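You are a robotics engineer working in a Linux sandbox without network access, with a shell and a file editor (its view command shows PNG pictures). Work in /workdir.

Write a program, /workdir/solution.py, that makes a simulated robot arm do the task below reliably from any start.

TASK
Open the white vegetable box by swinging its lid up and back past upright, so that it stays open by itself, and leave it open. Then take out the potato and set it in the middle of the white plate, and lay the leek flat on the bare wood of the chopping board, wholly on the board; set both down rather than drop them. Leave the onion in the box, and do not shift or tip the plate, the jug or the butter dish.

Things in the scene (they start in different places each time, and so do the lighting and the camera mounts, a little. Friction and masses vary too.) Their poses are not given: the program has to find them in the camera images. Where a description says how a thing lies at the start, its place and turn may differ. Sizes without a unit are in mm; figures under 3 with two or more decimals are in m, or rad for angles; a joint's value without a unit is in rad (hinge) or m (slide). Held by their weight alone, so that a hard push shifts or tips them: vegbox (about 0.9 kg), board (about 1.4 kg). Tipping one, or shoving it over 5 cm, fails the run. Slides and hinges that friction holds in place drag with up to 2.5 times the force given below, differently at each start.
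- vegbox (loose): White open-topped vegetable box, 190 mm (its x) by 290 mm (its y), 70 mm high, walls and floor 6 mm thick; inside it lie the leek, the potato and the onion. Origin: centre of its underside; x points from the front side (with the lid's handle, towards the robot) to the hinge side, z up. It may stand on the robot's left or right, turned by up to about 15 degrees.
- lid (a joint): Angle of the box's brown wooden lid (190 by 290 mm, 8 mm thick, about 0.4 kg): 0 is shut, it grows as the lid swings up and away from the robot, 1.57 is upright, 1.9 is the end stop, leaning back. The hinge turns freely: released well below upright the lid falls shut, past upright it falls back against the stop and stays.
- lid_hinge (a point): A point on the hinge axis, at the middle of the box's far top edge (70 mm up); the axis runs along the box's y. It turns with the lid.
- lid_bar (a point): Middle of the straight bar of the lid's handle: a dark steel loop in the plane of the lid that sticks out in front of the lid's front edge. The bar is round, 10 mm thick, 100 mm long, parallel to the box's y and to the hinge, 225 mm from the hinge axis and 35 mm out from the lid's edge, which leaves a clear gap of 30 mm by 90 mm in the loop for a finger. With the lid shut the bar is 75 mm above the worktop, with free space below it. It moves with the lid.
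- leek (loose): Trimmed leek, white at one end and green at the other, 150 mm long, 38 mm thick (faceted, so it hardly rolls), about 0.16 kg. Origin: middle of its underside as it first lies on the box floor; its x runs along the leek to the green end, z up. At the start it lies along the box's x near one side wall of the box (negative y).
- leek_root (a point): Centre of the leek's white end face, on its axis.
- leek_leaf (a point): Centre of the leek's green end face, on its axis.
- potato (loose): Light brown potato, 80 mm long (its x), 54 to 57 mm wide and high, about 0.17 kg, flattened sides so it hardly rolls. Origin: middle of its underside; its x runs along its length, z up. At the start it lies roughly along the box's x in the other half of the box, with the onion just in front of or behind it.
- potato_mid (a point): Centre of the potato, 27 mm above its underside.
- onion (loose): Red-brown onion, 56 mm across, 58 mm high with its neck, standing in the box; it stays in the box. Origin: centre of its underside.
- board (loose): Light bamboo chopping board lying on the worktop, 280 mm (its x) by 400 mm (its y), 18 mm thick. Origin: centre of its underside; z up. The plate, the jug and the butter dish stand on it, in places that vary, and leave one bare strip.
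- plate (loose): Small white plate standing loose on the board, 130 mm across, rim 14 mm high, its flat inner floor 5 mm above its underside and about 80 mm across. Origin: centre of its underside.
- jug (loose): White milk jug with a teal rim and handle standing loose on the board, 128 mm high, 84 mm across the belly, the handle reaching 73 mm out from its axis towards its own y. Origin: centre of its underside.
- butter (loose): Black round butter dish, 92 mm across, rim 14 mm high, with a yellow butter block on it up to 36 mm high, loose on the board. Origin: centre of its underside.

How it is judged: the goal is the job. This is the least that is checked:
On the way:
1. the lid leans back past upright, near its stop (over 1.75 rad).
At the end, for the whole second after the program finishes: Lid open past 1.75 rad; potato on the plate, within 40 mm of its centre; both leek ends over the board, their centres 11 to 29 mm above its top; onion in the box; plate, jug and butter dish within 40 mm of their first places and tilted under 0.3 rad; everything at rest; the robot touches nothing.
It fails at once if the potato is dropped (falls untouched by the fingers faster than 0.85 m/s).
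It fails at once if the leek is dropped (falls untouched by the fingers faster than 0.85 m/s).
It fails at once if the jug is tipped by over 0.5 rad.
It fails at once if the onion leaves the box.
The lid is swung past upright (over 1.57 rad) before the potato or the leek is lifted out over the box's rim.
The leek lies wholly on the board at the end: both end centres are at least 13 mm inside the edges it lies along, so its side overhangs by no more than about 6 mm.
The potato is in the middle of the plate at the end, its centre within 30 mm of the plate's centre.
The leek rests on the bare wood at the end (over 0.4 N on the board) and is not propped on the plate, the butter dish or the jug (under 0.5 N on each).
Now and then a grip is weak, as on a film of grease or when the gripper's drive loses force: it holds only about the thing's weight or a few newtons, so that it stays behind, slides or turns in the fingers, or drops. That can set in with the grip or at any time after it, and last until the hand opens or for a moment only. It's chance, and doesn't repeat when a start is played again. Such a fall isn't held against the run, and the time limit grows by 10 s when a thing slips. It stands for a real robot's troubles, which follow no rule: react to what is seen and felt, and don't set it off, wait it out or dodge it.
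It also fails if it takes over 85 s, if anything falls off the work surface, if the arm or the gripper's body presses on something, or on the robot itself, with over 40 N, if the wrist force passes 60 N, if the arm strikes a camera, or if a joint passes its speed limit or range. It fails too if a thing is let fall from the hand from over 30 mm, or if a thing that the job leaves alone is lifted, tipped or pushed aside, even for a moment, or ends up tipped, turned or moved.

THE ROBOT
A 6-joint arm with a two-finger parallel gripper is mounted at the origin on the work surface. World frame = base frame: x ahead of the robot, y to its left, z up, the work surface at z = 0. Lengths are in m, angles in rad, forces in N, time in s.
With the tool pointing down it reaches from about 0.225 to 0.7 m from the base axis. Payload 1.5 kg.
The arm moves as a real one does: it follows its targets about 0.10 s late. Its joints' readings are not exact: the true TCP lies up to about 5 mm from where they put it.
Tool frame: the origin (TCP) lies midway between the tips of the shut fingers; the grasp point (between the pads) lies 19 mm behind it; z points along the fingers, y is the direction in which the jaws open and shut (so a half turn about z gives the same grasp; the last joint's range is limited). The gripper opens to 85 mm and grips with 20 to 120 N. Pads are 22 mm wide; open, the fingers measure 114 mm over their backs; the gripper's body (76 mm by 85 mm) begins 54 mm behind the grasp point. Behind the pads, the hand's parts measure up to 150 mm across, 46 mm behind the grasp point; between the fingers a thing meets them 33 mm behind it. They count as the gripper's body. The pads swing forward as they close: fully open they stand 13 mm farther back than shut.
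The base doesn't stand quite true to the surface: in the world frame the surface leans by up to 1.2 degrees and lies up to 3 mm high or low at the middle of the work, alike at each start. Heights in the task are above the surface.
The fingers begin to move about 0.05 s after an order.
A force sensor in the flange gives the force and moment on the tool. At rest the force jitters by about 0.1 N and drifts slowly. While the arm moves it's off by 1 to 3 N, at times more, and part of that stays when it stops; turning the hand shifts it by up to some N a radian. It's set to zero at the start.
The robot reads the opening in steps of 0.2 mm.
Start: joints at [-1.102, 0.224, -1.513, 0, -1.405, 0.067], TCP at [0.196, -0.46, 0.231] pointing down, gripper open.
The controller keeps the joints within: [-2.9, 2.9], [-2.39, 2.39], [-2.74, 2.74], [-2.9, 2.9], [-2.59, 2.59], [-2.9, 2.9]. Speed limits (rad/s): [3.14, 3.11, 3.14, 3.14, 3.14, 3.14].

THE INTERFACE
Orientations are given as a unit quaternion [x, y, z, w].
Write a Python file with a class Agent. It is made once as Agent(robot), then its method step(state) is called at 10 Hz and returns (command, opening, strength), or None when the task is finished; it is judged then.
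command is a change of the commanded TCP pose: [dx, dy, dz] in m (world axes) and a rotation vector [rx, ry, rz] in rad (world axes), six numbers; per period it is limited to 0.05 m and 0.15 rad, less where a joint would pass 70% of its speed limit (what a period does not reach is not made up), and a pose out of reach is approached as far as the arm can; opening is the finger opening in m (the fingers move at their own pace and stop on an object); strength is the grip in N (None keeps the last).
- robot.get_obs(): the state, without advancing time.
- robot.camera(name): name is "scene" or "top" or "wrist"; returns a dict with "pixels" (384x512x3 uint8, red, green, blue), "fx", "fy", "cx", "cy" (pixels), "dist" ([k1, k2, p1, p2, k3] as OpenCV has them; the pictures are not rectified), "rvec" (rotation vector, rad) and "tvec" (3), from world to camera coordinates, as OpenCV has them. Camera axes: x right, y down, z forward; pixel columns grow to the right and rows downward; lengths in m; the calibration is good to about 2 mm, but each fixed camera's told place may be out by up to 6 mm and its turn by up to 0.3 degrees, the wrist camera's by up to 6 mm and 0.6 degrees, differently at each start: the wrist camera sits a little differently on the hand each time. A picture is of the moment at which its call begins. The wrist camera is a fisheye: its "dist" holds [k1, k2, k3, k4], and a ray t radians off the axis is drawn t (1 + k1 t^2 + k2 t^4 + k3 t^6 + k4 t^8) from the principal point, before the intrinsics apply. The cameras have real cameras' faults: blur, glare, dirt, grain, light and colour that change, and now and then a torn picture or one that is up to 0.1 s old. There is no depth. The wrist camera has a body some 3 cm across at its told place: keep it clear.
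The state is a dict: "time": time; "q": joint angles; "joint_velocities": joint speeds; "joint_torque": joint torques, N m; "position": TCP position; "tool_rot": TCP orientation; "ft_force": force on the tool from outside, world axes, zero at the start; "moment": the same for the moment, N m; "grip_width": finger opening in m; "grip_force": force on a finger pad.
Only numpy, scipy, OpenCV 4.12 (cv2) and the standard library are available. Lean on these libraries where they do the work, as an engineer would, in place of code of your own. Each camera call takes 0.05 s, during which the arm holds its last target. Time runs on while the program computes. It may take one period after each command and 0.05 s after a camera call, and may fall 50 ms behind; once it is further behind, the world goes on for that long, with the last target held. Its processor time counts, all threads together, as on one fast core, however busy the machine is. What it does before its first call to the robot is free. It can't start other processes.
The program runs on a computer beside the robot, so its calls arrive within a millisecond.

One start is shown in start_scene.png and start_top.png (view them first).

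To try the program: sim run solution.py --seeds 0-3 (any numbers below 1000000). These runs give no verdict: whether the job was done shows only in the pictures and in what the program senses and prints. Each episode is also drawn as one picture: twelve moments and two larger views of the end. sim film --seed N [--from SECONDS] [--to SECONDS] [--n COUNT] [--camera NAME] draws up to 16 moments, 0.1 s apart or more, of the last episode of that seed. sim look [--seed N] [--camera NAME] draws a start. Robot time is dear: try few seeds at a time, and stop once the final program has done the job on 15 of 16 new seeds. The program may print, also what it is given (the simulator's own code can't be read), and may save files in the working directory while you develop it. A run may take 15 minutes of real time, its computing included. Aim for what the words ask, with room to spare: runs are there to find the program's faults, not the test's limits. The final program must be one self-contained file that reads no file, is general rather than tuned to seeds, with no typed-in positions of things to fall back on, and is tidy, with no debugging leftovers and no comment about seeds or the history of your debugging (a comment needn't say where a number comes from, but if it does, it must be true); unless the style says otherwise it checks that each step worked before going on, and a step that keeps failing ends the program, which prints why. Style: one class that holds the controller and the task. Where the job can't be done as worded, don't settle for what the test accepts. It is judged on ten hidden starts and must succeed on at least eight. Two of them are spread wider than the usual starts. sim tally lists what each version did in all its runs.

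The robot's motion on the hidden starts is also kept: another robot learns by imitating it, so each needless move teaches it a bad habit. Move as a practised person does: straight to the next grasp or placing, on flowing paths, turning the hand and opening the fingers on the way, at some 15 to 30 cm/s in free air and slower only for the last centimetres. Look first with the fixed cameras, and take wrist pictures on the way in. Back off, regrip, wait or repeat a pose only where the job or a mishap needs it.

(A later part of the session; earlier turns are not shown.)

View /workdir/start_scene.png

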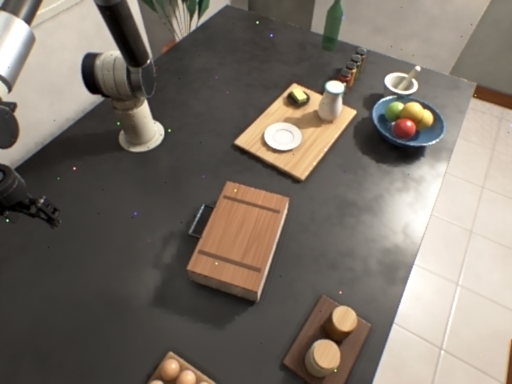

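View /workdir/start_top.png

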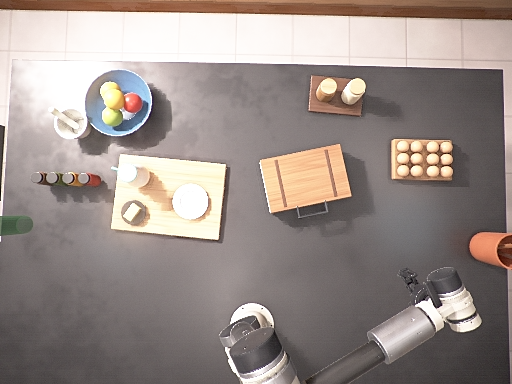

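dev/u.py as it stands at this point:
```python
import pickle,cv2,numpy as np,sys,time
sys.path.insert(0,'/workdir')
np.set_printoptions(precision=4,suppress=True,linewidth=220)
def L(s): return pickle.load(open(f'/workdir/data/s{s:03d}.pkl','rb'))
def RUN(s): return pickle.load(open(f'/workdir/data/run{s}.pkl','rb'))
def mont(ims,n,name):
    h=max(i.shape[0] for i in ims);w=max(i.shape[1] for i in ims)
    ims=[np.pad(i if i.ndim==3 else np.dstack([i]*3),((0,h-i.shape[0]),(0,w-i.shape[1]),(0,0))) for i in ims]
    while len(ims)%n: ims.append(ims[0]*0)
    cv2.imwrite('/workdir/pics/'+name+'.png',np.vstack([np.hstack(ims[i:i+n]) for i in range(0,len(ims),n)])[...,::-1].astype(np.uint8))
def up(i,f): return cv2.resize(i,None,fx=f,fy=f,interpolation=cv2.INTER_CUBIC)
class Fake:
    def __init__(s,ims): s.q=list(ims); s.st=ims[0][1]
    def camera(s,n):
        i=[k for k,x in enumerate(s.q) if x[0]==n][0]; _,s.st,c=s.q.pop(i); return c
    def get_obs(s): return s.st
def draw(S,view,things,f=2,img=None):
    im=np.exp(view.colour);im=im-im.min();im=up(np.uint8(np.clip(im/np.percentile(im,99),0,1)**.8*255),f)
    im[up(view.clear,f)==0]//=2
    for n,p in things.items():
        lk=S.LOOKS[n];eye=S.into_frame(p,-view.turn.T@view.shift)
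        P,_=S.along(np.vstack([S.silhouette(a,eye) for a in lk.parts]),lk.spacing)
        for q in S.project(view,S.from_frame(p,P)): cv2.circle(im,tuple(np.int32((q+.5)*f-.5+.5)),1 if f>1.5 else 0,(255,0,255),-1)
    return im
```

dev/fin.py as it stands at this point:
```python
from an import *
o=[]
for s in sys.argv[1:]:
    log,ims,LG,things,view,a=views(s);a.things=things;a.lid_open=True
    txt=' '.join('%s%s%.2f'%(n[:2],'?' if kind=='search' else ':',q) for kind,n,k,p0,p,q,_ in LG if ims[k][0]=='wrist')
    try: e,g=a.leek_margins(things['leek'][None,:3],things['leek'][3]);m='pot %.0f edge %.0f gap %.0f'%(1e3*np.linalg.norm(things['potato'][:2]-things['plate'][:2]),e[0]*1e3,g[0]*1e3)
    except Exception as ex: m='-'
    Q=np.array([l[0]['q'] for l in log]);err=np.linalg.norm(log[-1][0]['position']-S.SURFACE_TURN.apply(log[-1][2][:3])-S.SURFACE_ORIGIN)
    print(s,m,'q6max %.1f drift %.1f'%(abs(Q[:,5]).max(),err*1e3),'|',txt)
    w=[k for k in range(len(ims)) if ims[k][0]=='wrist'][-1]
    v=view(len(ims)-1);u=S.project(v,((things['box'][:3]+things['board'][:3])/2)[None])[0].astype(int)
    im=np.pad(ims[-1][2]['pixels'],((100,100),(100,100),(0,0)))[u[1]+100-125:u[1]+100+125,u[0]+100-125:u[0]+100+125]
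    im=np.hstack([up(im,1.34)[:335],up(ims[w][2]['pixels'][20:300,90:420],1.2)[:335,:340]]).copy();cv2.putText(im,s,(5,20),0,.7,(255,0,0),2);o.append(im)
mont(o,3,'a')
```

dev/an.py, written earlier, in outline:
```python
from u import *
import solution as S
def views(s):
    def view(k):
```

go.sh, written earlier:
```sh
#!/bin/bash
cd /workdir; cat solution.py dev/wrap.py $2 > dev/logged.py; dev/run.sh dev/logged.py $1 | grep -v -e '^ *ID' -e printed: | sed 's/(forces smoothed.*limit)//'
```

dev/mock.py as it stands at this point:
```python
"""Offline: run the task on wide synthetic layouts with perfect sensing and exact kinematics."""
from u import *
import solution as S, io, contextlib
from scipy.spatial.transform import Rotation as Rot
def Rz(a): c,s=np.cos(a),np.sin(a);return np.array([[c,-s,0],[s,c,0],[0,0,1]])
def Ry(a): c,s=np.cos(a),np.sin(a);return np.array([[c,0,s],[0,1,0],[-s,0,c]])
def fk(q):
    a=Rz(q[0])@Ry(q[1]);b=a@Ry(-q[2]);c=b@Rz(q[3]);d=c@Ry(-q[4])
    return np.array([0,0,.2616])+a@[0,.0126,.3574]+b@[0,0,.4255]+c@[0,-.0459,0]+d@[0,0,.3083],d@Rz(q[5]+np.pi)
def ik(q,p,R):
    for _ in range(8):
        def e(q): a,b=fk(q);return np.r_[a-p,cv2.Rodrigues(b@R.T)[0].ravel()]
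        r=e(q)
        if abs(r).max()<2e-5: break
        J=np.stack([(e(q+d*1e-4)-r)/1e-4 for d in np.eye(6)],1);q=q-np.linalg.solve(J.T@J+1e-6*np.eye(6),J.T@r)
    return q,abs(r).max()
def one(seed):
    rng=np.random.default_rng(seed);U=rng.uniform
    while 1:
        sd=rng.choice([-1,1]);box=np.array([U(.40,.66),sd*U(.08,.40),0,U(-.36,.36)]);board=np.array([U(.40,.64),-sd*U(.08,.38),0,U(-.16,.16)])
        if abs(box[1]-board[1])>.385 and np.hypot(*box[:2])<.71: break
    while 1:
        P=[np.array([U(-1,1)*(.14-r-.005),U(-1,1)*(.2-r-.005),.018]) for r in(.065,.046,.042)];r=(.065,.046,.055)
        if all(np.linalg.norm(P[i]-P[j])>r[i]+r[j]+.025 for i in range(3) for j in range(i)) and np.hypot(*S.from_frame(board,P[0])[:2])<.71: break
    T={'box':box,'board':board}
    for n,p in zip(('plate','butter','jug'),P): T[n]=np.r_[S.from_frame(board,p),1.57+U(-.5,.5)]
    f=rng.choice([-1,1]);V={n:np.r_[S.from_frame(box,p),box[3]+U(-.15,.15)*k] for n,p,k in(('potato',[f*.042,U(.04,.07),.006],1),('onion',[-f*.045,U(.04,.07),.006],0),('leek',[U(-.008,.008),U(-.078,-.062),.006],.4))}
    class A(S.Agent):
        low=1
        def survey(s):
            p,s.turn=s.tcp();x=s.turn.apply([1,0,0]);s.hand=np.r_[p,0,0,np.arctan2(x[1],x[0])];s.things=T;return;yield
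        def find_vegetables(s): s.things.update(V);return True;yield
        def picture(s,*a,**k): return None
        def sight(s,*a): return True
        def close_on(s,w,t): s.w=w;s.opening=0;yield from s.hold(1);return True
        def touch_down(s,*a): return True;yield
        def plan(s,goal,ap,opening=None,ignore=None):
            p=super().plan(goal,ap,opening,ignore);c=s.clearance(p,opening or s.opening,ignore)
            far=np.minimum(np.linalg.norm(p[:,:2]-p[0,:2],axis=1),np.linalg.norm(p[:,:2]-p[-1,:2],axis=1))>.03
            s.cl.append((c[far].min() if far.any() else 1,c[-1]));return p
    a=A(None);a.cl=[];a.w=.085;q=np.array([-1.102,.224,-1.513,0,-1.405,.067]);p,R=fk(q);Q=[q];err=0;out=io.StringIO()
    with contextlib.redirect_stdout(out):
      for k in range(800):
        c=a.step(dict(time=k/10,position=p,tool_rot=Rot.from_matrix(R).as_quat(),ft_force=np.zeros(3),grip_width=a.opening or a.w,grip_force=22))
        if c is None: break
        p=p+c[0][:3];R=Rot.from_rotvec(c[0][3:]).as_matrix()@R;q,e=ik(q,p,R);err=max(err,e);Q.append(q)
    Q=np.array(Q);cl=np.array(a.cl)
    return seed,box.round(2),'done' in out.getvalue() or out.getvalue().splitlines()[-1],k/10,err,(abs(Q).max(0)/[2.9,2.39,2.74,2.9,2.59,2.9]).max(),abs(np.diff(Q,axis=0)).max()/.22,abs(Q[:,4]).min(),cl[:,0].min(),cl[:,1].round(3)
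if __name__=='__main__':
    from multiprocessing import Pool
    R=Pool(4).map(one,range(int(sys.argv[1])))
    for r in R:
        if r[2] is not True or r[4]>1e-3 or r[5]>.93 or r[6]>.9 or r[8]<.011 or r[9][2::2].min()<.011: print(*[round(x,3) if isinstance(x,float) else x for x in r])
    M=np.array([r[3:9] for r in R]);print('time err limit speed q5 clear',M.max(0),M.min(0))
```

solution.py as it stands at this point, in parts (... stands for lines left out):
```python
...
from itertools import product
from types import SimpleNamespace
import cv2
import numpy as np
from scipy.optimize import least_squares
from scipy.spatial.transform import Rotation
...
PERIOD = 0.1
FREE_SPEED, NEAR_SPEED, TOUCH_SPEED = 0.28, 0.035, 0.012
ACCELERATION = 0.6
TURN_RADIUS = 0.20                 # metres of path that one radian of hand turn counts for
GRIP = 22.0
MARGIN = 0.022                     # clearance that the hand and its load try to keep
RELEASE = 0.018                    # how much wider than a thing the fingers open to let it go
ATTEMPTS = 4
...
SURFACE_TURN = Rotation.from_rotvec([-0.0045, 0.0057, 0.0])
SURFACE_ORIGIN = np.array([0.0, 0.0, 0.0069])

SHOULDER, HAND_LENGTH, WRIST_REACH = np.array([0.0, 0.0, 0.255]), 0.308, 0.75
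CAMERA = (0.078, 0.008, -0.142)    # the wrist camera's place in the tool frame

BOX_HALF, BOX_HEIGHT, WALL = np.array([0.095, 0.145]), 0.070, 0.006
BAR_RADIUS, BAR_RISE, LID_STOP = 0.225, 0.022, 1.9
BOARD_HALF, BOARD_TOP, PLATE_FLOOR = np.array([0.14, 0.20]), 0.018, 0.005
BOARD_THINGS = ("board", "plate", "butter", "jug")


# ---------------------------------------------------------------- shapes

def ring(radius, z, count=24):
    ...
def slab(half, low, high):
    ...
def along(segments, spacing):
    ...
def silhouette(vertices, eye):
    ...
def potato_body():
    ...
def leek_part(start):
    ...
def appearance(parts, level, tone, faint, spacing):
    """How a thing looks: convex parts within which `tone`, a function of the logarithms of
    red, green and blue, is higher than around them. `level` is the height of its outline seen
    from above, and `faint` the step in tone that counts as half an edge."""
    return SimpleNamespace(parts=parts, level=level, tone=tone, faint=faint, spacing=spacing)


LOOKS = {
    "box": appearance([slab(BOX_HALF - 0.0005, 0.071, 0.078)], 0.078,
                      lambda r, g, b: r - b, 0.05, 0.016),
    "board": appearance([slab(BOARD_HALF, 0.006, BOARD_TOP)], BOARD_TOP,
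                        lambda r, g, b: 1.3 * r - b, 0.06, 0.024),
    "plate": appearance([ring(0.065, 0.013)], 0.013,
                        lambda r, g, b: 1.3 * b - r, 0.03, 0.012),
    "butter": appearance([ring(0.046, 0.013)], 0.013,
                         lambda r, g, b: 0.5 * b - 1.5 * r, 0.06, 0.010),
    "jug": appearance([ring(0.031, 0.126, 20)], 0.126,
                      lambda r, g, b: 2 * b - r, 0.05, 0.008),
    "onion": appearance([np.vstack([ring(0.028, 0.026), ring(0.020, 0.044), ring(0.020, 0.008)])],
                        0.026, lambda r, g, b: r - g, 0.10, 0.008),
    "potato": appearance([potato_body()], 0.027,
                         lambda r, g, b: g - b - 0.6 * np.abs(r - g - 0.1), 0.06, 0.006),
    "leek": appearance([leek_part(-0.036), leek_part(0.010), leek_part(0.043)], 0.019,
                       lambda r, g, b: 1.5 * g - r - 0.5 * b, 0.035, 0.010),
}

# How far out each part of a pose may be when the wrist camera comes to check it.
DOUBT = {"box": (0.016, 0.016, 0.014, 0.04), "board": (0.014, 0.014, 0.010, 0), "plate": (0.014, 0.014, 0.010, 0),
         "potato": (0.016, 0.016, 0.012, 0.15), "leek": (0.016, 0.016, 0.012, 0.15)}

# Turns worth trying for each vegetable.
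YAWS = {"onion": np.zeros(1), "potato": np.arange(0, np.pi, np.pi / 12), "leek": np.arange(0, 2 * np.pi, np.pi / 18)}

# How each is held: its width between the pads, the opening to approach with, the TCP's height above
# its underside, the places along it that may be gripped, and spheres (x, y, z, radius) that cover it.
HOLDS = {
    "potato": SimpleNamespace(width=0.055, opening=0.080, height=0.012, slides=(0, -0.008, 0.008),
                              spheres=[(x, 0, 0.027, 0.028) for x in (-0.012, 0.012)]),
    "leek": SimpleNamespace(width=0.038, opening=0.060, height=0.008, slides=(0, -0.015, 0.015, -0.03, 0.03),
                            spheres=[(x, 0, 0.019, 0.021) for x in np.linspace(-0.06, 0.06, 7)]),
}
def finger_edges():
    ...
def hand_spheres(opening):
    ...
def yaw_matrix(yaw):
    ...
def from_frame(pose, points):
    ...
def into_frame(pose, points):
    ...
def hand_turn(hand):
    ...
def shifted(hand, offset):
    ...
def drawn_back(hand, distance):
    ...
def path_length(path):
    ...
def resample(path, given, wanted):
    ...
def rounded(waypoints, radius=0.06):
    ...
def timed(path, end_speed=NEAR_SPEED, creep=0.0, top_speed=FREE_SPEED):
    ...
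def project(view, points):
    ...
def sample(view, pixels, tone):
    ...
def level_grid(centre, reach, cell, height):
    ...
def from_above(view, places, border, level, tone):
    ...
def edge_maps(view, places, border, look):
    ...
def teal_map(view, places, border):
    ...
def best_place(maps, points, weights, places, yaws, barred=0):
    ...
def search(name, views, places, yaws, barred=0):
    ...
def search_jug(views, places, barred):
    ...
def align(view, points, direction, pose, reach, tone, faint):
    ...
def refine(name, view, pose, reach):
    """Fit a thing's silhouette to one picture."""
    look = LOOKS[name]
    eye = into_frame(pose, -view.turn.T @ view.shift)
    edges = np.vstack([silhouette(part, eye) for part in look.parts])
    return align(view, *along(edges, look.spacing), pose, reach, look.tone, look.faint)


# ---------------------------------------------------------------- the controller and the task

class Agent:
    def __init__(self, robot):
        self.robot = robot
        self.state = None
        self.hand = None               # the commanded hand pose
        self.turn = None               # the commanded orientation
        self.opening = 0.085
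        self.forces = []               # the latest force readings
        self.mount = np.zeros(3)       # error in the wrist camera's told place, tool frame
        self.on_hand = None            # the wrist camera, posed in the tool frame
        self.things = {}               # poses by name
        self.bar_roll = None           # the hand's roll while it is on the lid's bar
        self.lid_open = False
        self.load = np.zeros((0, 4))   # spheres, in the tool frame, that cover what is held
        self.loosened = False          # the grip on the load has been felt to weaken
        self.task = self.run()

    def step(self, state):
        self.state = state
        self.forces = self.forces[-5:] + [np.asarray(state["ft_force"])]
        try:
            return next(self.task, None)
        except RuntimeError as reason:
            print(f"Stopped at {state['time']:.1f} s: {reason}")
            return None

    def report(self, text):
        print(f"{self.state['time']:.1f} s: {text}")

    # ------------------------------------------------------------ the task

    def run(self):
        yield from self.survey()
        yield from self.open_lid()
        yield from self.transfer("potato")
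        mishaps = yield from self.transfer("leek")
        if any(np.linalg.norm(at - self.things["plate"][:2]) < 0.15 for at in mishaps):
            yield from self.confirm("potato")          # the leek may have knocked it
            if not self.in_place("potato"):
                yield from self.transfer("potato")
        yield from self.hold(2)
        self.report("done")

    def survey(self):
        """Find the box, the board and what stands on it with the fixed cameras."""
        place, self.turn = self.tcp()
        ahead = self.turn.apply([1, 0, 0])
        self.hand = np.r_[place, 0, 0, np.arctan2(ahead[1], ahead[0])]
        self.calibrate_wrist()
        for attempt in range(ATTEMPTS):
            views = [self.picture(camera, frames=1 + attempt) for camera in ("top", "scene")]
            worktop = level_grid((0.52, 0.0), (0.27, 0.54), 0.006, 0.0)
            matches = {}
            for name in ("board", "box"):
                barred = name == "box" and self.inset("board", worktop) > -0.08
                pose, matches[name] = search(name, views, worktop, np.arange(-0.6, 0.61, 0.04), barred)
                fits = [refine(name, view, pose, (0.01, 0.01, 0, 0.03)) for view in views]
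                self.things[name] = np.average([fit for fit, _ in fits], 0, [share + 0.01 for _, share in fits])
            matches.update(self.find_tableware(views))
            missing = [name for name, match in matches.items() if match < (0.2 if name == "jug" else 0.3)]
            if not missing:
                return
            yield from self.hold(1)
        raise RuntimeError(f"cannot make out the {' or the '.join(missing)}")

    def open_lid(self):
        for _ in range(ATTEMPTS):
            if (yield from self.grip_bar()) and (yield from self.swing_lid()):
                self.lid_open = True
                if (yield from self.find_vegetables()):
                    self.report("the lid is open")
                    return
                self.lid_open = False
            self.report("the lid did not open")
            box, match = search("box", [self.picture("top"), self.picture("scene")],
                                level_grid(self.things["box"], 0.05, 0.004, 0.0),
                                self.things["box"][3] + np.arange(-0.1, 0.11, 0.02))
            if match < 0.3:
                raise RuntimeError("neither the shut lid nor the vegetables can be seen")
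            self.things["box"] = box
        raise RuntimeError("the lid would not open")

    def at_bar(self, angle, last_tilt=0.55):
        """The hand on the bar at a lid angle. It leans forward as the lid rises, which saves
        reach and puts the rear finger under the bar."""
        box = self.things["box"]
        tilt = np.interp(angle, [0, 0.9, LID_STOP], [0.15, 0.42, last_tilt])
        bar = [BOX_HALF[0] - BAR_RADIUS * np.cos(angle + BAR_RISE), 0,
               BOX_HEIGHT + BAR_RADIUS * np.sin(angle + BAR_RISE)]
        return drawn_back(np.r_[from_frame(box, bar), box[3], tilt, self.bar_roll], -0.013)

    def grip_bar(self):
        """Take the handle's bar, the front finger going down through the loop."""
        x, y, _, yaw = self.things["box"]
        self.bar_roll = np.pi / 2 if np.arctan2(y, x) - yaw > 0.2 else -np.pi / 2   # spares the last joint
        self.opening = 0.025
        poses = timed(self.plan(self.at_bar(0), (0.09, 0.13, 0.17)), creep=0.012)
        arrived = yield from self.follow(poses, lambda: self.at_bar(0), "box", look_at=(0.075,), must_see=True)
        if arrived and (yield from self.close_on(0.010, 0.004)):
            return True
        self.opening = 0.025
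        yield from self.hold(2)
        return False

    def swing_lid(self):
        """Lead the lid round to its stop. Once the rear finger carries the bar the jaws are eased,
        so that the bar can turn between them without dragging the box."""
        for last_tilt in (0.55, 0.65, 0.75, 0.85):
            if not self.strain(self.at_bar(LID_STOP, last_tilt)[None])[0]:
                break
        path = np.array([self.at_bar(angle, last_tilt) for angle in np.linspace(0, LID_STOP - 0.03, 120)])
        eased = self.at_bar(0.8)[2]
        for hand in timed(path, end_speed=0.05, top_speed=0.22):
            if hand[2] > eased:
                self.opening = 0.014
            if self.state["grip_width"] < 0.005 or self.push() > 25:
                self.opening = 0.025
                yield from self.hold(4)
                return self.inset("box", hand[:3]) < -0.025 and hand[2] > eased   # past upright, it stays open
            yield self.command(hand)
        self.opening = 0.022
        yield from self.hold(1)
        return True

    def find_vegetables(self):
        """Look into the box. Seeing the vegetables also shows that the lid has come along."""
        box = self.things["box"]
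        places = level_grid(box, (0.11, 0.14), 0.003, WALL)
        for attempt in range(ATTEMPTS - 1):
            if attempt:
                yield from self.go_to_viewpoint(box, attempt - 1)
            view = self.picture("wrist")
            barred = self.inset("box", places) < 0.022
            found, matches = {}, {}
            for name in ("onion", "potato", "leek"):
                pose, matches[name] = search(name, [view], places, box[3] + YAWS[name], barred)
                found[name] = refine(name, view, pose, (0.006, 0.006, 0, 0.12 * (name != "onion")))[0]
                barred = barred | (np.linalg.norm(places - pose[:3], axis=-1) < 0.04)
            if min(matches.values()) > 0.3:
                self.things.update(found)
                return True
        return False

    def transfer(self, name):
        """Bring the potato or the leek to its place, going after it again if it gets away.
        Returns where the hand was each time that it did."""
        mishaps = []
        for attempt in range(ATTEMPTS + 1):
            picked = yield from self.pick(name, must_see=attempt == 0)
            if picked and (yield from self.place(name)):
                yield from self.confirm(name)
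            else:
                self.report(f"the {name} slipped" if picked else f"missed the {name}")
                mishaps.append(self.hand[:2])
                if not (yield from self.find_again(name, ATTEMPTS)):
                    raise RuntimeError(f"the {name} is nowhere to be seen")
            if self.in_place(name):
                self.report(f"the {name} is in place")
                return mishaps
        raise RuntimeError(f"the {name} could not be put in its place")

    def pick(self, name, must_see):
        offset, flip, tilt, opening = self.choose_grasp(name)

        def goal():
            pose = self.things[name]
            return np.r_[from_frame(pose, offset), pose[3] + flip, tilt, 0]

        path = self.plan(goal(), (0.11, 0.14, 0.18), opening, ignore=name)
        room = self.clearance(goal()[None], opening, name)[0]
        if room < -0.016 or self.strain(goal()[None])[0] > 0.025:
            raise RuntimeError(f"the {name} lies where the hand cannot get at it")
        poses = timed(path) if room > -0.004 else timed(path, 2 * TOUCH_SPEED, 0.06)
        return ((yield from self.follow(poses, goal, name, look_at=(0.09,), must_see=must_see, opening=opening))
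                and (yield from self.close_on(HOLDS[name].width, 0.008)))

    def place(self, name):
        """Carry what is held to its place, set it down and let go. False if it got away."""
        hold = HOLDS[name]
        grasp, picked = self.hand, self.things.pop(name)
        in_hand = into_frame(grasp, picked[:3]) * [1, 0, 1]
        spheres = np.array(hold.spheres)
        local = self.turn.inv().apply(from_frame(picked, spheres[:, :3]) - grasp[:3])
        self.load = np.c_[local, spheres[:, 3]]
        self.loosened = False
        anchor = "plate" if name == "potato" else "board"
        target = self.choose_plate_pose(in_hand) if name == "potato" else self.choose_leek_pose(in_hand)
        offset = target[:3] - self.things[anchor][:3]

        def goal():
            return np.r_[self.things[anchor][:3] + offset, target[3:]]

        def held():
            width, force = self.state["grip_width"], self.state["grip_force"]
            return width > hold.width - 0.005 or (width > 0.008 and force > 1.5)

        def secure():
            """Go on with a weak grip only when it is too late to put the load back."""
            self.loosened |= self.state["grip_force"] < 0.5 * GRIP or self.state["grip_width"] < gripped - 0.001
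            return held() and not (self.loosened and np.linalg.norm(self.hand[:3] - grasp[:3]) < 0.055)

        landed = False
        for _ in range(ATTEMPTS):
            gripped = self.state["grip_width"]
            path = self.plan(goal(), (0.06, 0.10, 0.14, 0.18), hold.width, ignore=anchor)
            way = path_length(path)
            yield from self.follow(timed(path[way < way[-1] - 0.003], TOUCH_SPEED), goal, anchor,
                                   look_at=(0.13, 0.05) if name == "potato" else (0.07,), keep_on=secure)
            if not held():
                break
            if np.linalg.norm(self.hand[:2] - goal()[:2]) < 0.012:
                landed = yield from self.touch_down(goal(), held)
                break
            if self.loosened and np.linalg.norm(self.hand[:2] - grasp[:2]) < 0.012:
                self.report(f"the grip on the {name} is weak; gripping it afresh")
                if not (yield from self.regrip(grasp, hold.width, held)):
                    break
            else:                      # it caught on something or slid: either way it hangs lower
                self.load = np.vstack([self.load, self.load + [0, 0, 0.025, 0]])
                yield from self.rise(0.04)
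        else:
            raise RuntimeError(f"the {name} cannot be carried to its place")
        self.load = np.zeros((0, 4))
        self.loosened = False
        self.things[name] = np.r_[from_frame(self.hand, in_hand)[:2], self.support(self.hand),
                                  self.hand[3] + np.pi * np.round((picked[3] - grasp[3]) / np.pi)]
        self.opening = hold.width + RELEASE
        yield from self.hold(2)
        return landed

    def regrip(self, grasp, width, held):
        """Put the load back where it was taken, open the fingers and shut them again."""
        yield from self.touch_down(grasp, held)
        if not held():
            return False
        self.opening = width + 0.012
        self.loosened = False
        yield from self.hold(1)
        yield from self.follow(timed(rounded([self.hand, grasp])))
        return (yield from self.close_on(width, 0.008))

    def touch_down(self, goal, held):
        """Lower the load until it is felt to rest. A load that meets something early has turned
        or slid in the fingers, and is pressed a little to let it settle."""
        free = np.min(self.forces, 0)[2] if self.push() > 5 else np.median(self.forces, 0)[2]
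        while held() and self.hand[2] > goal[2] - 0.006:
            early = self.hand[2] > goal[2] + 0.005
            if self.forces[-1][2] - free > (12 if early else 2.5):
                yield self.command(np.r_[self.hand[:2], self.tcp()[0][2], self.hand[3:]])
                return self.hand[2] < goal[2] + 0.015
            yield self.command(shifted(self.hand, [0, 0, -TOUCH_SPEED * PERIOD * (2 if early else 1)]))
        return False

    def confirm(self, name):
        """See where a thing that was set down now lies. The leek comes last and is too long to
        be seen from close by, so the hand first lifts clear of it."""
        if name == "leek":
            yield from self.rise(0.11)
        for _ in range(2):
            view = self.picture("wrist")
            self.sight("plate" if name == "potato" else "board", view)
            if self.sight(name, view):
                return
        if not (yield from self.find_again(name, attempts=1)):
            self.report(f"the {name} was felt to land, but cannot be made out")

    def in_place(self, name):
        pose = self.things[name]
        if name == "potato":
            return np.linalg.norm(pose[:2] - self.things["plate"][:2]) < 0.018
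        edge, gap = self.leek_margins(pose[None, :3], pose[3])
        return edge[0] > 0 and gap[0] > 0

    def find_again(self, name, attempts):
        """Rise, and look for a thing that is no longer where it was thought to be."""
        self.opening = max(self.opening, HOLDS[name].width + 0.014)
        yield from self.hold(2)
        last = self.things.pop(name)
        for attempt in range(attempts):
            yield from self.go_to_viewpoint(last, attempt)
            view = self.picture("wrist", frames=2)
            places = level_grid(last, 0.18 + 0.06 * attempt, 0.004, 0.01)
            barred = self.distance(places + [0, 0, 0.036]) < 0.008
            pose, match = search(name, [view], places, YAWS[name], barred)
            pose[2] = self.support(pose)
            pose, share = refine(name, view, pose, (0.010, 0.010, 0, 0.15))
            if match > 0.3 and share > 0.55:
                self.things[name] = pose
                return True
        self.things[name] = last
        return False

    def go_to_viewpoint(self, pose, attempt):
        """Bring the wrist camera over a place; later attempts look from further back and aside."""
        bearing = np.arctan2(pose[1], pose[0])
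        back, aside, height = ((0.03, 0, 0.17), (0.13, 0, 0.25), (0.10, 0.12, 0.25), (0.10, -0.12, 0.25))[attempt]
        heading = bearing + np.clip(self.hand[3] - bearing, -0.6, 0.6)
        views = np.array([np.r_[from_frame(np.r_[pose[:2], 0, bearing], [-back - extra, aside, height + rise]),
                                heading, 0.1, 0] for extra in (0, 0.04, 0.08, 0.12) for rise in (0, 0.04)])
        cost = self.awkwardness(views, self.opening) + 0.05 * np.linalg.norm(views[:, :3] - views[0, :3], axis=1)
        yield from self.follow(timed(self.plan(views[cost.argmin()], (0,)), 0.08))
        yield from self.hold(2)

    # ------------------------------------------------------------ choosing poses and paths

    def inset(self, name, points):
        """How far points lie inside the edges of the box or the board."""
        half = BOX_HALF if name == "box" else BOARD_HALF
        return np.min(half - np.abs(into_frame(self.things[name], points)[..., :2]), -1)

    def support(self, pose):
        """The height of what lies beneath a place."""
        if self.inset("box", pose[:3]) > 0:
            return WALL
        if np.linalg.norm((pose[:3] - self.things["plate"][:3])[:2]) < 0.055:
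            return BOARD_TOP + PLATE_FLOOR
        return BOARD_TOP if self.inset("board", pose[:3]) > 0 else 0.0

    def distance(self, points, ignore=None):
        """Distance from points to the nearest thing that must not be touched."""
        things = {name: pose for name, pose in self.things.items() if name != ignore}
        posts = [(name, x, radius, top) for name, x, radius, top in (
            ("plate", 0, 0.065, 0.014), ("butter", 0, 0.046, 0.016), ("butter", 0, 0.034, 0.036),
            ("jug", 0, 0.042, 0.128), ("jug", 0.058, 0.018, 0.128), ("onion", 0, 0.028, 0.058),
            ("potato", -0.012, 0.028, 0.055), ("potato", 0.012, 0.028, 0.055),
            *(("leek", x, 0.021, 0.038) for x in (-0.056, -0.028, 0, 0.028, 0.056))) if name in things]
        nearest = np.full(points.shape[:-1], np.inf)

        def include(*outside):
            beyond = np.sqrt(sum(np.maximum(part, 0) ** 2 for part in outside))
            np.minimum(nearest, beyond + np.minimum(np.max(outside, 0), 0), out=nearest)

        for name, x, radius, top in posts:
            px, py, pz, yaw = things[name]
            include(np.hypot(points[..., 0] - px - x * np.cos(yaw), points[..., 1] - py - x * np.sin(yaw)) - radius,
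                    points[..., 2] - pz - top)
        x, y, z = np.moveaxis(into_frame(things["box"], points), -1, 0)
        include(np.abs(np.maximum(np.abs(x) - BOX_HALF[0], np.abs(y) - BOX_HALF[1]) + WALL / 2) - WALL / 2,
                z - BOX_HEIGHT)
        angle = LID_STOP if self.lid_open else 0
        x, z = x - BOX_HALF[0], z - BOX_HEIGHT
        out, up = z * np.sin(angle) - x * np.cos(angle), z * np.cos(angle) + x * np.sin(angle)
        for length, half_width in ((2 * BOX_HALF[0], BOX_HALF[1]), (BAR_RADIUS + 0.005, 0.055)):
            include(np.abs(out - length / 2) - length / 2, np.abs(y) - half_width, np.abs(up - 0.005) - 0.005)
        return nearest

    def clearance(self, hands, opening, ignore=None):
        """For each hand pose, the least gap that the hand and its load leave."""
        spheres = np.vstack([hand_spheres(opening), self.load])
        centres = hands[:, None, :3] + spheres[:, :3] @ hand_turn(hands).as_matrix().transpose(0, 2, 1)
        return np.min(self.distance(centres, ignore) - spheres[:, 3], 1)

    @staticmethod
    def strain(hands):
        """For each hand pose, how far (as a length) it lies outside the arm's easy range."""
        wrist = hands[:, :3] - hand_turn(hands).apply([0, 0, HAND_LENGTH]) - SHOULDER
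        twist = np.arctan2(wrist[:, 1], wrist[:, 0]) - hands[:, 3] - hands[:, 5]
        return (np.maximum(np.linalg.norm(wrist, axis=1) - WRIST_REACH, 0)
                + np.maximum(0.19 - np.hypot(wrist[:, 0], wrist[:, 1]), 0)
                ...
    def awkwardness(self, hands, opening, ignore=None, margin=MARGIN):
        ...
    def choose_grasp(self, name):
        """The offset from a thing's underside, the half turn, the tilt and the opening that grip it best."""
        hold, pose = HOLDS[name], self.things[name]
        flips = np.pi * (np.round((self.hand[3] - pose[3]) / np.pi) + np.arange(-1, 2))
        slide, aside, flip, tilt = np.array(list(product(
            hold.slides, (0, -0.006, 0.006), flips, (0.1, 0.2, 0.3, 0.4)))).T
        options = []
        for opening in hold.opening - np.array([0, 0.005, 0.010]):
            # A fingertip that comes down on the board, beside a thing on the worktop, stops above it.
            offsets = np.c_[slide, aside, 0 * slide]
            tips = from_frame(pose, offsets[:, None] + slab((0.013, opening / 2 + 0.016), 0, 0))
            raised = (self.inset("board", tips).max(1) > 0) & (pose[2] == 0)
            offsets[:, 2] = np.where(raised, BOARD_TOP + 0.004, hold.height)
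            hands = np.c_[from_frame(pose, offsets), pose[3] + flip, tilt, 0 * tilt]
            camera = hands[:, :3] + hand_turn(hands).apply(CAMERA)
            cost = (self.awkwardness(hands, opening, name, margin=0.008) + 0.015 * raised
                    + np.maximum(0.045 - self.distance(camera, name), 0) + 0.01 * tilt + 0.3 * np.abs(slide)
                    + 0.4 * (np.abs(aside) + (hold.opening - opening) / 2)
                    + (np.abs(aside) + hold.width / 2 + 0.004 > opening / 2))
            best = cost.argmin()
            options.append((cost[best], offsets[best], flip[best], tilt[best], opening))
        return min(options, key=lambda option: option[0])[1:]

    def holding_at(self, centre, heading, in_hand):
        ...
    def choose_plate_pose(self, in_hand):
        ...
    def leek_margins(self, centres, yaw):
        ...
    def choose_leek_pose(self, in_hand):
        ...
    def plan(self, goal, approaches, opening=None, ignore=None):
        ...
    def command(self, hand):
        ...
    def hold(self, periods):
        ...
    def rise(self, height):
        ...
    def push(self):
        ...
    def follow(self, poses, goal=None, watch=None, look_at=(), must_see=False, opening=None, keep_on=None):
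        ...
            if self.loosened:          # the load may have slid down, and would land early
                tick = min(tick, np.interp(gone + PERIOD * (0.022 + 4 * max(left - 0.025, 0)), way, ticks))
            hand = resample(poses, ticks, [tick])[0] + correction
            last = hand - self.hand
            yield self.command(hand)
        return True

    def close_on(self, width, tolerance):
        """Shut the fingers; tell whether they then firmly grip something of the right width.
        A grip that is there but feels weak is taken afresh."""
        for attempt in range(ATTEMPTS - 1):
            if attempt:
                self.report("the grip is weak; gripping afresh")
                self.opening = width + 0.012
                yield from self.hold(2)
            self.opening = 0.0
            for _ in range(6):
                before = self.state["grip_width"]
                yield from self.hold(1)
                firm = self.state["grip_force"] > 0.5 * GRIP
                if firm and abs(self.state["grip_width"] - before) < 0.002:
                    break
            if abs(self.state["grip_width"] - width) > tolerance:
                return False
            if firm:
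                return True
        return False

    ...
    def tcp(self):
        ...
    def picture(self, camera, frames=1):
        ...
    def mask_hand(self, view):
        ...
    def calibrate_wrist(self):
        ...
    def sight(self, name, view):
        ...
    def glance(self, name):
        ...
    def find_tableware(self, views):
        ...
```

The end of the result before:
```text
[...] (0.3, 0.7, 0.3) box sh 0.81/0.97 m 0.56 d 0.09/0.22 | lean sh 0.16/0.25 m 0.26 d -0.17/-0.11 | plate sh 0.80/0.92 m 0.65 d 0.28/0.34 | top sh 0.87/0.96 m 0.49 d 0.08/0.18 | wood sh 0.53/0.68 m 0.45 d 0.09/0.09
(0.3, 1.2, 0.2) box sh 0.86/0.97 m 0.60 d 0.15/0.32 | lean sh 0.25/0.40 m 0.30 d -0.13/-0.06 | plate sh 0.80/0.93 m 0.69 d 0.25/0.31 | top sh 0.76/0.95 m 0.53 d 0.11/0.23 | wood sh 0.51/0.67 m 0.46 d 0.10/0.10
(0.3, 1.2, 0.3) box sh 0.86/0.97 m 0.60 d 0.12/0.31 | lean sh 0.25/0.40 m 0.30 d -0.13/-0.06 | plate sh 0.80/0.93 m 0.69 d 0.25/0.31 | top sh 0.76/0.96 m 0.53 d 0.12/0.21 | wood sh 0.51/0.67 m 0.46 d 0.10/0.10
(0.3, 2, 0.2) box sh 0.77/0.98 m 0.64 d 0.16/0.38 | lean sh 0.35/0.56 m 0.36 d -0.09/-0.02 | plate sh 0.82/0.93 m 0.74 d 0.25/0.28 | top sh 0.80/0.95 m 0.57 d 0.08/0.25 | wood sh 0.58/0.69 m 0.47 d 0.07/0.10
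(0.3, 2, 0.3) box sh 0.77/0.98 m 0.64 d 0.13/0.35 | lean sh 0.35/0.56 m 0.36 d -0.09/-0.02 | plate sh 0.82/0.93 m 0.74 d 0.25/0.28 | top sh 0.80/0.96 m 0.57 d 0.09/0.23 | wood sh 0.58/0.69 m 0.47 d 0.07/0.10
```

```bash
cd /workdir && python3 - <<'E'
s=open('solution.py').read()
def rep(a,b,n=1):
    global s
    assert s.count(a)==n,(a,s.count(a))
    s=s.replace(a,b)
rep("lambda r, g, b: g - b - 0.6 * np.abs(r - g - 0.1), 0.06, 0.006)","lambda r, g, b: 0.85 * g - b - 1.5 * np.abs(r - g - 0.22), 0.06, 0.006)")
rep('''    "leek": SimpleNamespace(width=0.038, opening=0.060, height=0.008, slides=(0, -0.015, 0.015, -0.03, 0.03),
''','''    "leek": SimpleNamespace(width=0.038, opening=0.060, height=0.008, slides=np.linspace(-0.05, 0.05, 9),
''')
rep("self.close_on(HOLDS[name].width, 0.008)","self.close_on(HOLDS[name].width)")
rep("self.close_on(width, 0.008)","self.close_on(width)")
rep("self.close_on(0.010, 0.004)","self.close_on(BAR_THICKNESS)")
rep("def close_on(self, width, tolerance):","def close_on(self, width):")
rep('''- width) > tolerance:''','''- width) > 0.0045:''')
rep("BAR_RADIUS, BAR_RISE, LID_STOP = 0.225, 0.022, 1.9","BAR_RADIUS, BAR_RISE, BAR_THICKNESS, LID_STOP = 0.225, 0.022, 0.010, 1.9")
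rep('''        if room < -0.016 or self.strain(goal()[None])[0] > 0.025:
            raise RuntimeError(f"the {name} lies where the hand cannot get at it")
        poses = timed(path) if room > -0.004 else timed(path, 2 * TOUCH_SPEED, 0.06)
''','''        if room < -0.012 or self.strain(goal()[None])[0] > 0.025 or self.astride(goal()[None], opening)[0]:
            raise RuntimeError(f"the {name} lies where the hand cannot get at it")
        poses = timed(path) if room > -0.004 else timed(path, 2 * TOUCH_SPEED, 0.07)
''')
rep('''    @staticmethod
    def strain(hands):''','''    def astride(self, hands, opening):
        """For each hand pose, whether a wall of the box would come between the fingers."""
        across = hand_turn(hands).apply([0, opening / 2, 0])
        one, other = (self.inset("box", hands[:, :3] + sign * across) > WALL / 2 for sign in (-1, 1))
        return one != other

    @staticmethod
    def strain(hands):''')
rep('''                    + (np.abs(aside) + hold.width / 2 + 0.004 > opening / 2))''','''                    + (np.abs(aside) + hold.width / 2 + 0.004 > opening / 2) + self.astride(hands, opening))''')
open('solution.py','w').write(s)
E
sed -i 's/def close_on(s,w,t)/def close_on(s,w)/' dev/mock.py; cd dev; python3 mock.py 160
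cat > t6.py <<'E'
"""Offline: which fallen-leek/potato positions round the box can be gripped, and how."""
from u import *
import solution as S
a=S.Agent(None);a.lid_open=True;a.hand=np.array([.5,0,.17,0,.1,0])
a.things={'box':np.array([.52,.19,0,-.15]),'board':np.array([.5,-.24,0,-.1])}
for name,r in(('leek',.019),('potato',.028)):
  for side,lab in((-1,'out'),(1,'in')):
    for x in (0,-.06):
      row=[]
      for gap in (0,.005,.01,.015,.02,.03):
        if side==1 and name=='leek' and x: continue
        y=-.145-r-gap if side<0 else -.139+r+gap
        a.things[name]=p=np.r_[S.from_frame(a.things['box'],[x,y,0 if side<0 else .006]),-.15]
        off,fl,ti,op=a.choose_grasp(name);h=np.r_[S.from_frame(p,off),p[3]+fl,ti,0][None]
        row.append('gap%2.0f:%s room %3.0f sl %3.0f'%(gap*1e3,'AST' if a.astride(h,op)[0] else '   ',a.clearance(h,op,name)[0]*1e3,off[0]*1e3))
      print(name,lab,x,' | '.join(row))
  a.things.pop(name)
E
python3 t6.py
```

```text
32 [ 0.55  0.2   0.   -0.13] True 21.5 0.0 0.783 0.491 0.864 0.027 [-0.015  0.009  0.045  0.005  0.006]
time err limit speed q5 clear [24.8     0.      0.88    0.7068  0.9771  0.0296] [18.      0.      0.5695  0.4164  0.5149  0.0171]
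leek out 0 gap 0:AST room   4 sl   0 | gap 5:    room -12 sl   0 | gap10:    room -12 sl   0 | gap15:    room -10 sl   0 | gap20:    room -14 sl   0 | gap30:    room  -0 sl   0
leek out -0.06 gap 0:    room   8 sl -50 | gap 5:    room   8 sl -50 | gap10:    room   8 sl -50 | gap15:    room   8 sl -50 | gap20:    room   8 sl -50 | gap30:    room   8 sl -50
leek in 0 gap 0:AST room   4 sl   0 | gap 5:    room -12 sl   0 | gap10:    room -12 sl   0 | gap15:    room  -8 sl   0 | gap20:    room  -8 sl   0 | gap30:    room  -6 sl   0
leek in -0.06 
potato out 0 gap 0:AST room   5 sl   0 | gap 5:    room -11 sl   0 | gap10:    room -11 sl   0 | gap15:    room  -8 sl   0 | gap20:    room  -3 sl   0 | gap30:    room  -0 sl   0
potato out -0.06 gap 0:AST room   5 sl   0 | gap 5:    room -11 sl   0 | gap10:    room -11 sl   0 | gap15:    room  -8 sl   0 | gap20:    room  -3 sl   0 | gap30:    room  -0 sl   0
potato in 0 gap 0:AST room   5 sl   0 | gap 5:    room -11 sl   0 | gap10:    room -11 sl   0 | gap15:    room  -8 sl   0 | gap20:    room  -4 sl   0 | gap30:    room  -4 sl   0
potato in -0.06 gap 0:AST room   5 sl   0 | gap 5:    room -11 sl   0 | gap10:    room -11 sl   0 | gap15:    room  -8 sl   0 | gap20:    room  -4 sl   0 | gap30:    room  -4 sl   0
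```

```bash
cd /workdir && sed -i 's/if room < -0.012 or/if room < -0.015 or/' solution.py && dev/go.sh 65 dev/drop2.py; dev/go.sh 67-68 dev/drop.py; cd dev; python3 fin.py 65 67 68
```

```text
seed 65: ran (41.6 s)
  peaks : {'wrist_N': 16.63, 'joint_speed': 0.65}
    LET GO lid 5.2
    6.0 s: the lid did not open
    10.4 s: the lid is open
    14.1 s: the grip on the potato is weak; gripping it afresh
    LET GO 17.9 [0.487 0.023 0.105]
    18.7 s: the potato slipped
    26.9 s: the potato is in place
    LET GO 31.1 [ 0.504 -0.011  0.125]
    31.9 s: the leek slipped
    39.9 s: the leek is in place
    40.2 s: done
seed 65 drawn, picture: /workdir/pics/film_90_65.png
1 run
seed 67: ran (18.1 s, 0.05 s of it while the program computed)
  peaks : {'wrist_N': 7.73, 'joint_speed': 0.38}
    7.7 s: the lid is open
    LET GO 12.2 [0.475 0.15  0.114]
    13.1 s: the potato slipped
    Stopped at 16.6 s: the potato lies where the hand cannot get at it
seed 68: ran (34.36 s, 0.11 s of it while the program computed)
  peaks : {'wrist_N': 20.72, 'joint_speed': 0.46}
    5.8 s: the lid is open
    LET GO 10.1 [0.566 0.018 0.106]
    11.0 s: the potato slipped
    18.9 s: the potato is in place
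    LET GO 24.7 [0.445 0.033 0.096]
    25.6 s: the leek slipped
    32.7 s: the leek is in place
    33.0 s: done
seed 67 drawn, picture: /workdir/pics/film_92_67.png
seed 68 drawn, picture: /workdir/pics/film_92_68.png
2 run
65 pot 7 edge 40 gap 31 q6max 1.8 drift 0.4 | bo:1.00 bo:1.00 bo:1.00 bo:1.00 on?0.71 on:1.00 po?0.84 po:1.00 le?0.74 le:0.95 po:1.00 pl:1.00 po?0.56 po:0.46 po?0.77 po:1.00 po:0.95 po:0.93 pl:1.00 pl:1.00 po:0.93 le:0.90 le?0.74 le:0.96 le:0.85 bo:0.91 bo:0.91 bo:0.91 le:0.92 pl:0.97 po:0.96
67 pot 363 edge -285 gap -20 q6max 1.1 drift 1.5 | bo:1.00 bo:1.00 on?0.59 on:1.00 po?0.78 po:1.00 le?0.66 le:0.97 po:1.00 po?0.49 po:0.41 po?0.53 po:0.34 po?0.81 po:1.00
68 pot 8 edge 42 gap 46 q6max 1.7 drift 0.7 | bo:0.97 bo:0.97 on?0.66 on:1.00 po?0.80 po:1.00 le?0.72 le:0.99 po:1.00 pl:0.88 po?0.52 po:0.41 po?0.59 po:1.00 po:0.93 pl:1.00 pl:1.00 pl:1.00 po:0.94 le:0.89 le?0.75 le:0.88 le:0.94 bo:0.91 bo:0.87 le:0.95 pl:0.91 po:1.00
```

View /workdir/pics/a.png

View /workdir/pics/film_92_67.png

```bash
cd /workdir/dev && python3 - <<'E'
from an import *
for s in ('65','67','68'):
    log,ims,LG,things,view,a=views(s)
    for kind,n,k,p0,p,q,_ in LG:
        if ims[k][0]=='wrist' and n=='potato': print(s,kind,k,'%.1f'%ims[k][1]['time'],ims[k][1]['position'].round(3),p.round(3),round(q,2))
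    print({k:v.round(3) for k,v in things.items()}, S.into_frame(things['box'],things['potato'][:3]))
E
```

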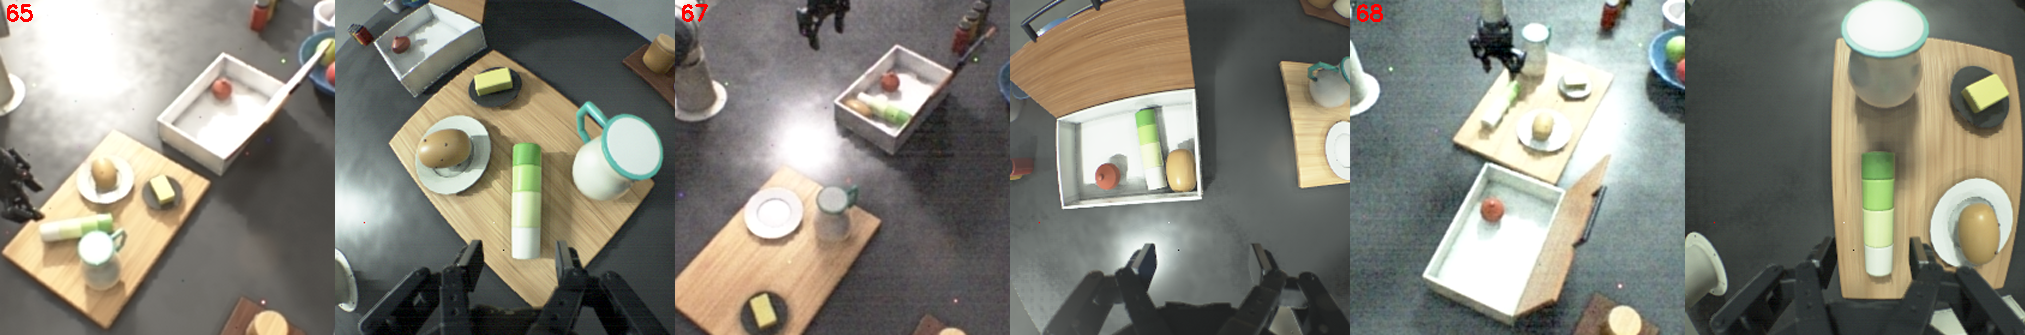

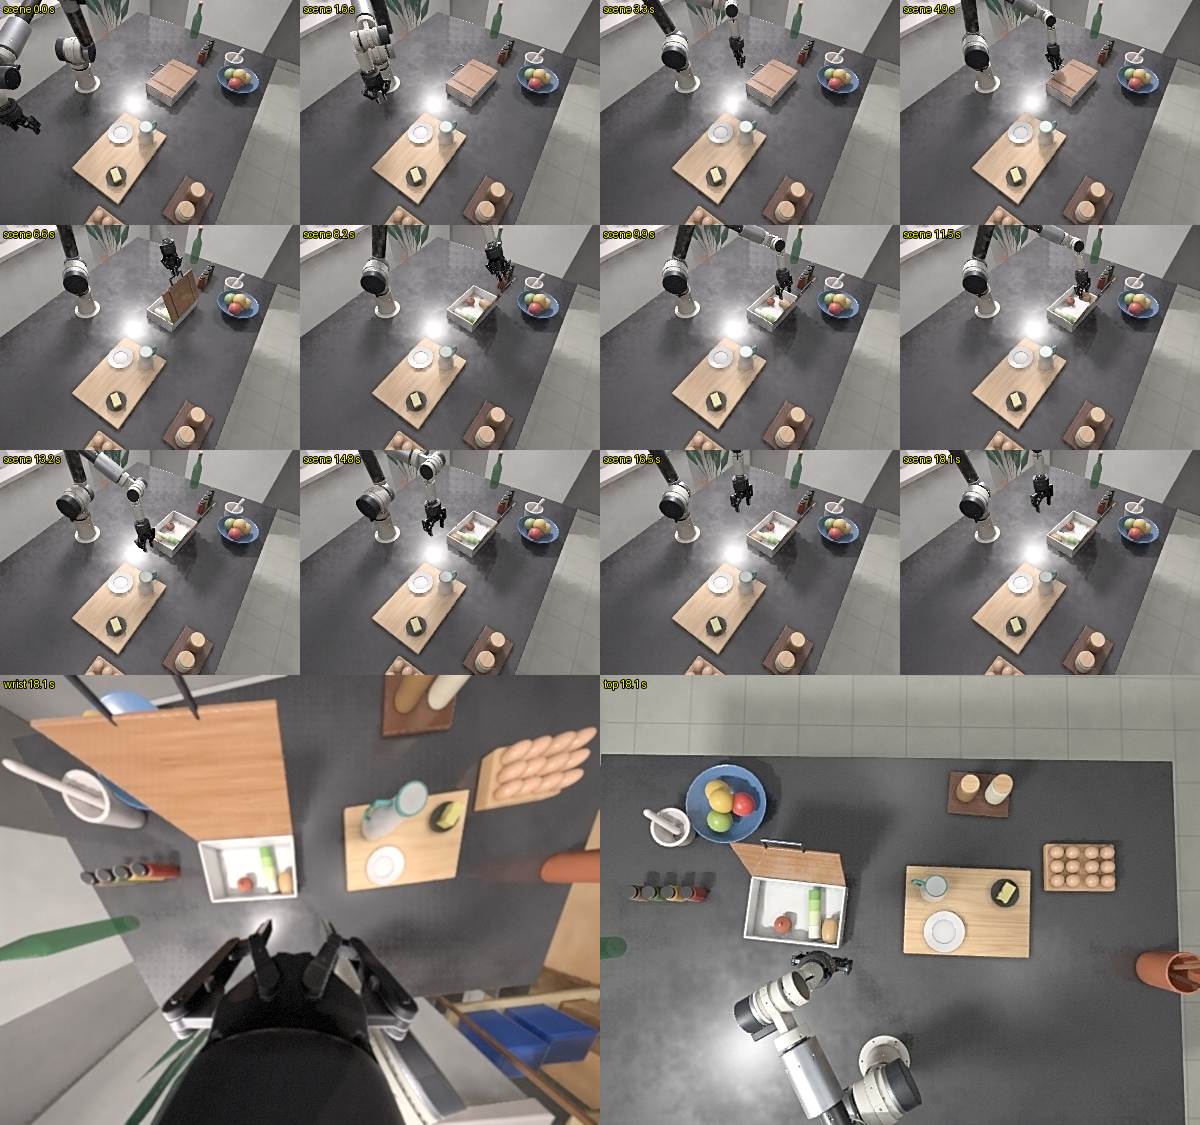

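```text
65 search 9 10.4 [0.737 0.187 0.278] [ 0.614  0.25   0.006 -0.126] 0.84
65 refine 9 10.4 [0.737 0.187 0.278] [ 0.615  0.251  0.006 -0.144] 1.0
65 refine 10 12.5 [0.614 0.245 0.121] [ 0.616  0.247  0.005 -0.13 ] 1.0
65 search 13 19.8 [ 0.408 -0.059  0.173] [ 0.585 -0.004  0.01   2.88 ] 0.56
65 refine 13 19.8 [ 0.408 -0.059  0.173] [0.576 0.002 0.018 2.555] 0.46
65 search 15 21.0 [ 0.311 -0.044  0.257] [0.389 0.144 0.01  2.356] 0.77
65 refine 15 21.0 [ 0.311 -0.044  0.257] [0.391 0.148 0.    2.356] 1.0
65 refine 16 22.5 [0.384 0.139 0.108] [0.391 0.144 0.008 2.369] 0.95
65 refine 17 22.5 [0.384 0.139 0.108] [0.391 0.144 0.007 2.371] 0.93
65 refine 19 26.9 [ 0.419 -0.095  0.04 ] [ 0.416 -0.093  0.022  2.375] 0.93
65 refine 27 39.9 [ 0.397 -0.264  0.15 ] [ 0.418 -0.09   0.02   2.383] 0.96
{'board': array([ 0.477, -0.17 ,  0.   , -0.093]), 'box': array([ 0.565,  0.207,  0.   , -0.126]), 'plate': array([ 0.422, -0.095,  0.018,  0.   ]), 'jug': array([ 0.533, -0.293,  0.018,  1.309]), 'butter': array([ 0.551, -0.062,  0.018,  0.   ]), 'onion': array([ 0.535,  0.283,  0.006, -0.126]), 'potato': array([ 0.417, -0.091,  0.023,  2.383]), 'leek': array([ 0.438, -0.232,  0.018,  6.972])} [-0.1091 -0.3147  0.023 ]
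67 search 5 7.7 [0.631 0.264 0.277] [ 0.513  0.348  0.006 -0.096] 0.78
67 refine 5 7.7 [0.631 0.264 0.277] [ 0.513  0.347  0.006 -0.148] 1.0
67 refine 6 9.8 [0.513 0.335 0.124] [ 0.512  0.348  0.003 -0.155] 1.0
67 search 8 14.2 [0.422 0.024 0.174] [0.58  0.186 0.01  1.047] 0.49
67 refine 8 14.2 [0.422 0.024 0.174] [0.585 0.203 0.    1.263] 0.41
67 search 10 15.4 [0.324 0.019 0.257] [ 0.536 -0.078  0.01   0.262] 0.53
67 refine 10 15.4 [0.324 0.019 0.257] [ 0.532 -0.075  0.018  0.184] 0.34
67 search 12 16.6 [0.345 0.14  0.254] [0.404 0.174 0.01  0.   ] 0.81
67 refine 12 16.6 [0.345 0.14  0.254] [ 0.404  0.176  0.006 -0.092] 1.0
{'board': array([ 0.476, -0.262,  0.   , -0.028]), 'box': array([ 0.458,  0.281,  0.   , -0.096]), 'plate': array([ 0.412, -0.187,  0.018,  0.   ]), 'jug': array([ 0.544, -0.145,  0.018,  1.309]), 'butter': array([ 0.535, -0.379,  0.018,  0.   ]), 'onion': array([ 0.423,  0.327,  0.006, -0.096]), 'leek': array([ 0.458,  0.201,  0.006, -0.067]), 'potato': array([ 0.404,  0.176,  0.006, -0.092])} [-0.0436 -0.1093  0.006 ]
68 search 5 5.8 [ 0.745 -0.179  0.279] [ 0.611 -0.142  0.006  0.069] 0.8
68 refine 5 5.8 [ 0.745 -0.179  0.279] [ 0.612 -0.144  0.006  0.041] 1.0
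68 refine 6 7.7 [ 0.611 -0.146  0.129] [ 0.613 -0.144  0.005  0.044] 1.0
68 search 9 12.2 [0.506 0.107 0.174] [0.59  0.04  0.01  1.571] 0.52
68 refine 9 12.2 [0.506 0.107 0.174] [0.589 0.041 0.018 1.564] 0.41
68 search 11 13.4 [0.41  0.085 0.256] [0.41  0.052 0.01  1.833] 0.59
68 refine 11 13.4 [0.41  0.085 0.256] [0.414 0.053 0.018 1.856] 1.0
68 refine 12 14.9 [0.413 0.059 0.132] [0.413 0.055 0.012 1.831] 0.93
68 refine 15 18.9 [0.529 0.117 0.039] [0.53  0.113 0.022 1.844] 0.94
68 refine 22 32.7 [0.399 0.136 0.13 ] [0.531 0.112 0.018 1.815] 1.0
{'board': array([0.477, 0.194, 0.   , 0.007]), 'box': array([ 0.571, -0.191,  0.   ,  0.069]), 'plate': array([0.53 , 0.119, 0.018, 0.   ]), 'jug': array([0.41 , 0.308, 0.018, 1.309]), 'butter': array([0.542, 0.287, 0.018, 0.   ]), 'onion': array([ 0.527, -0.138,  0.006,  0.069]), 'potato': array([0.531, 0.112, 0.023, 1.815]), 'leek': array([0.399, 0.135, 0.018, 1.58 ])} [-0.0194  0.3046  0.023 ]
```

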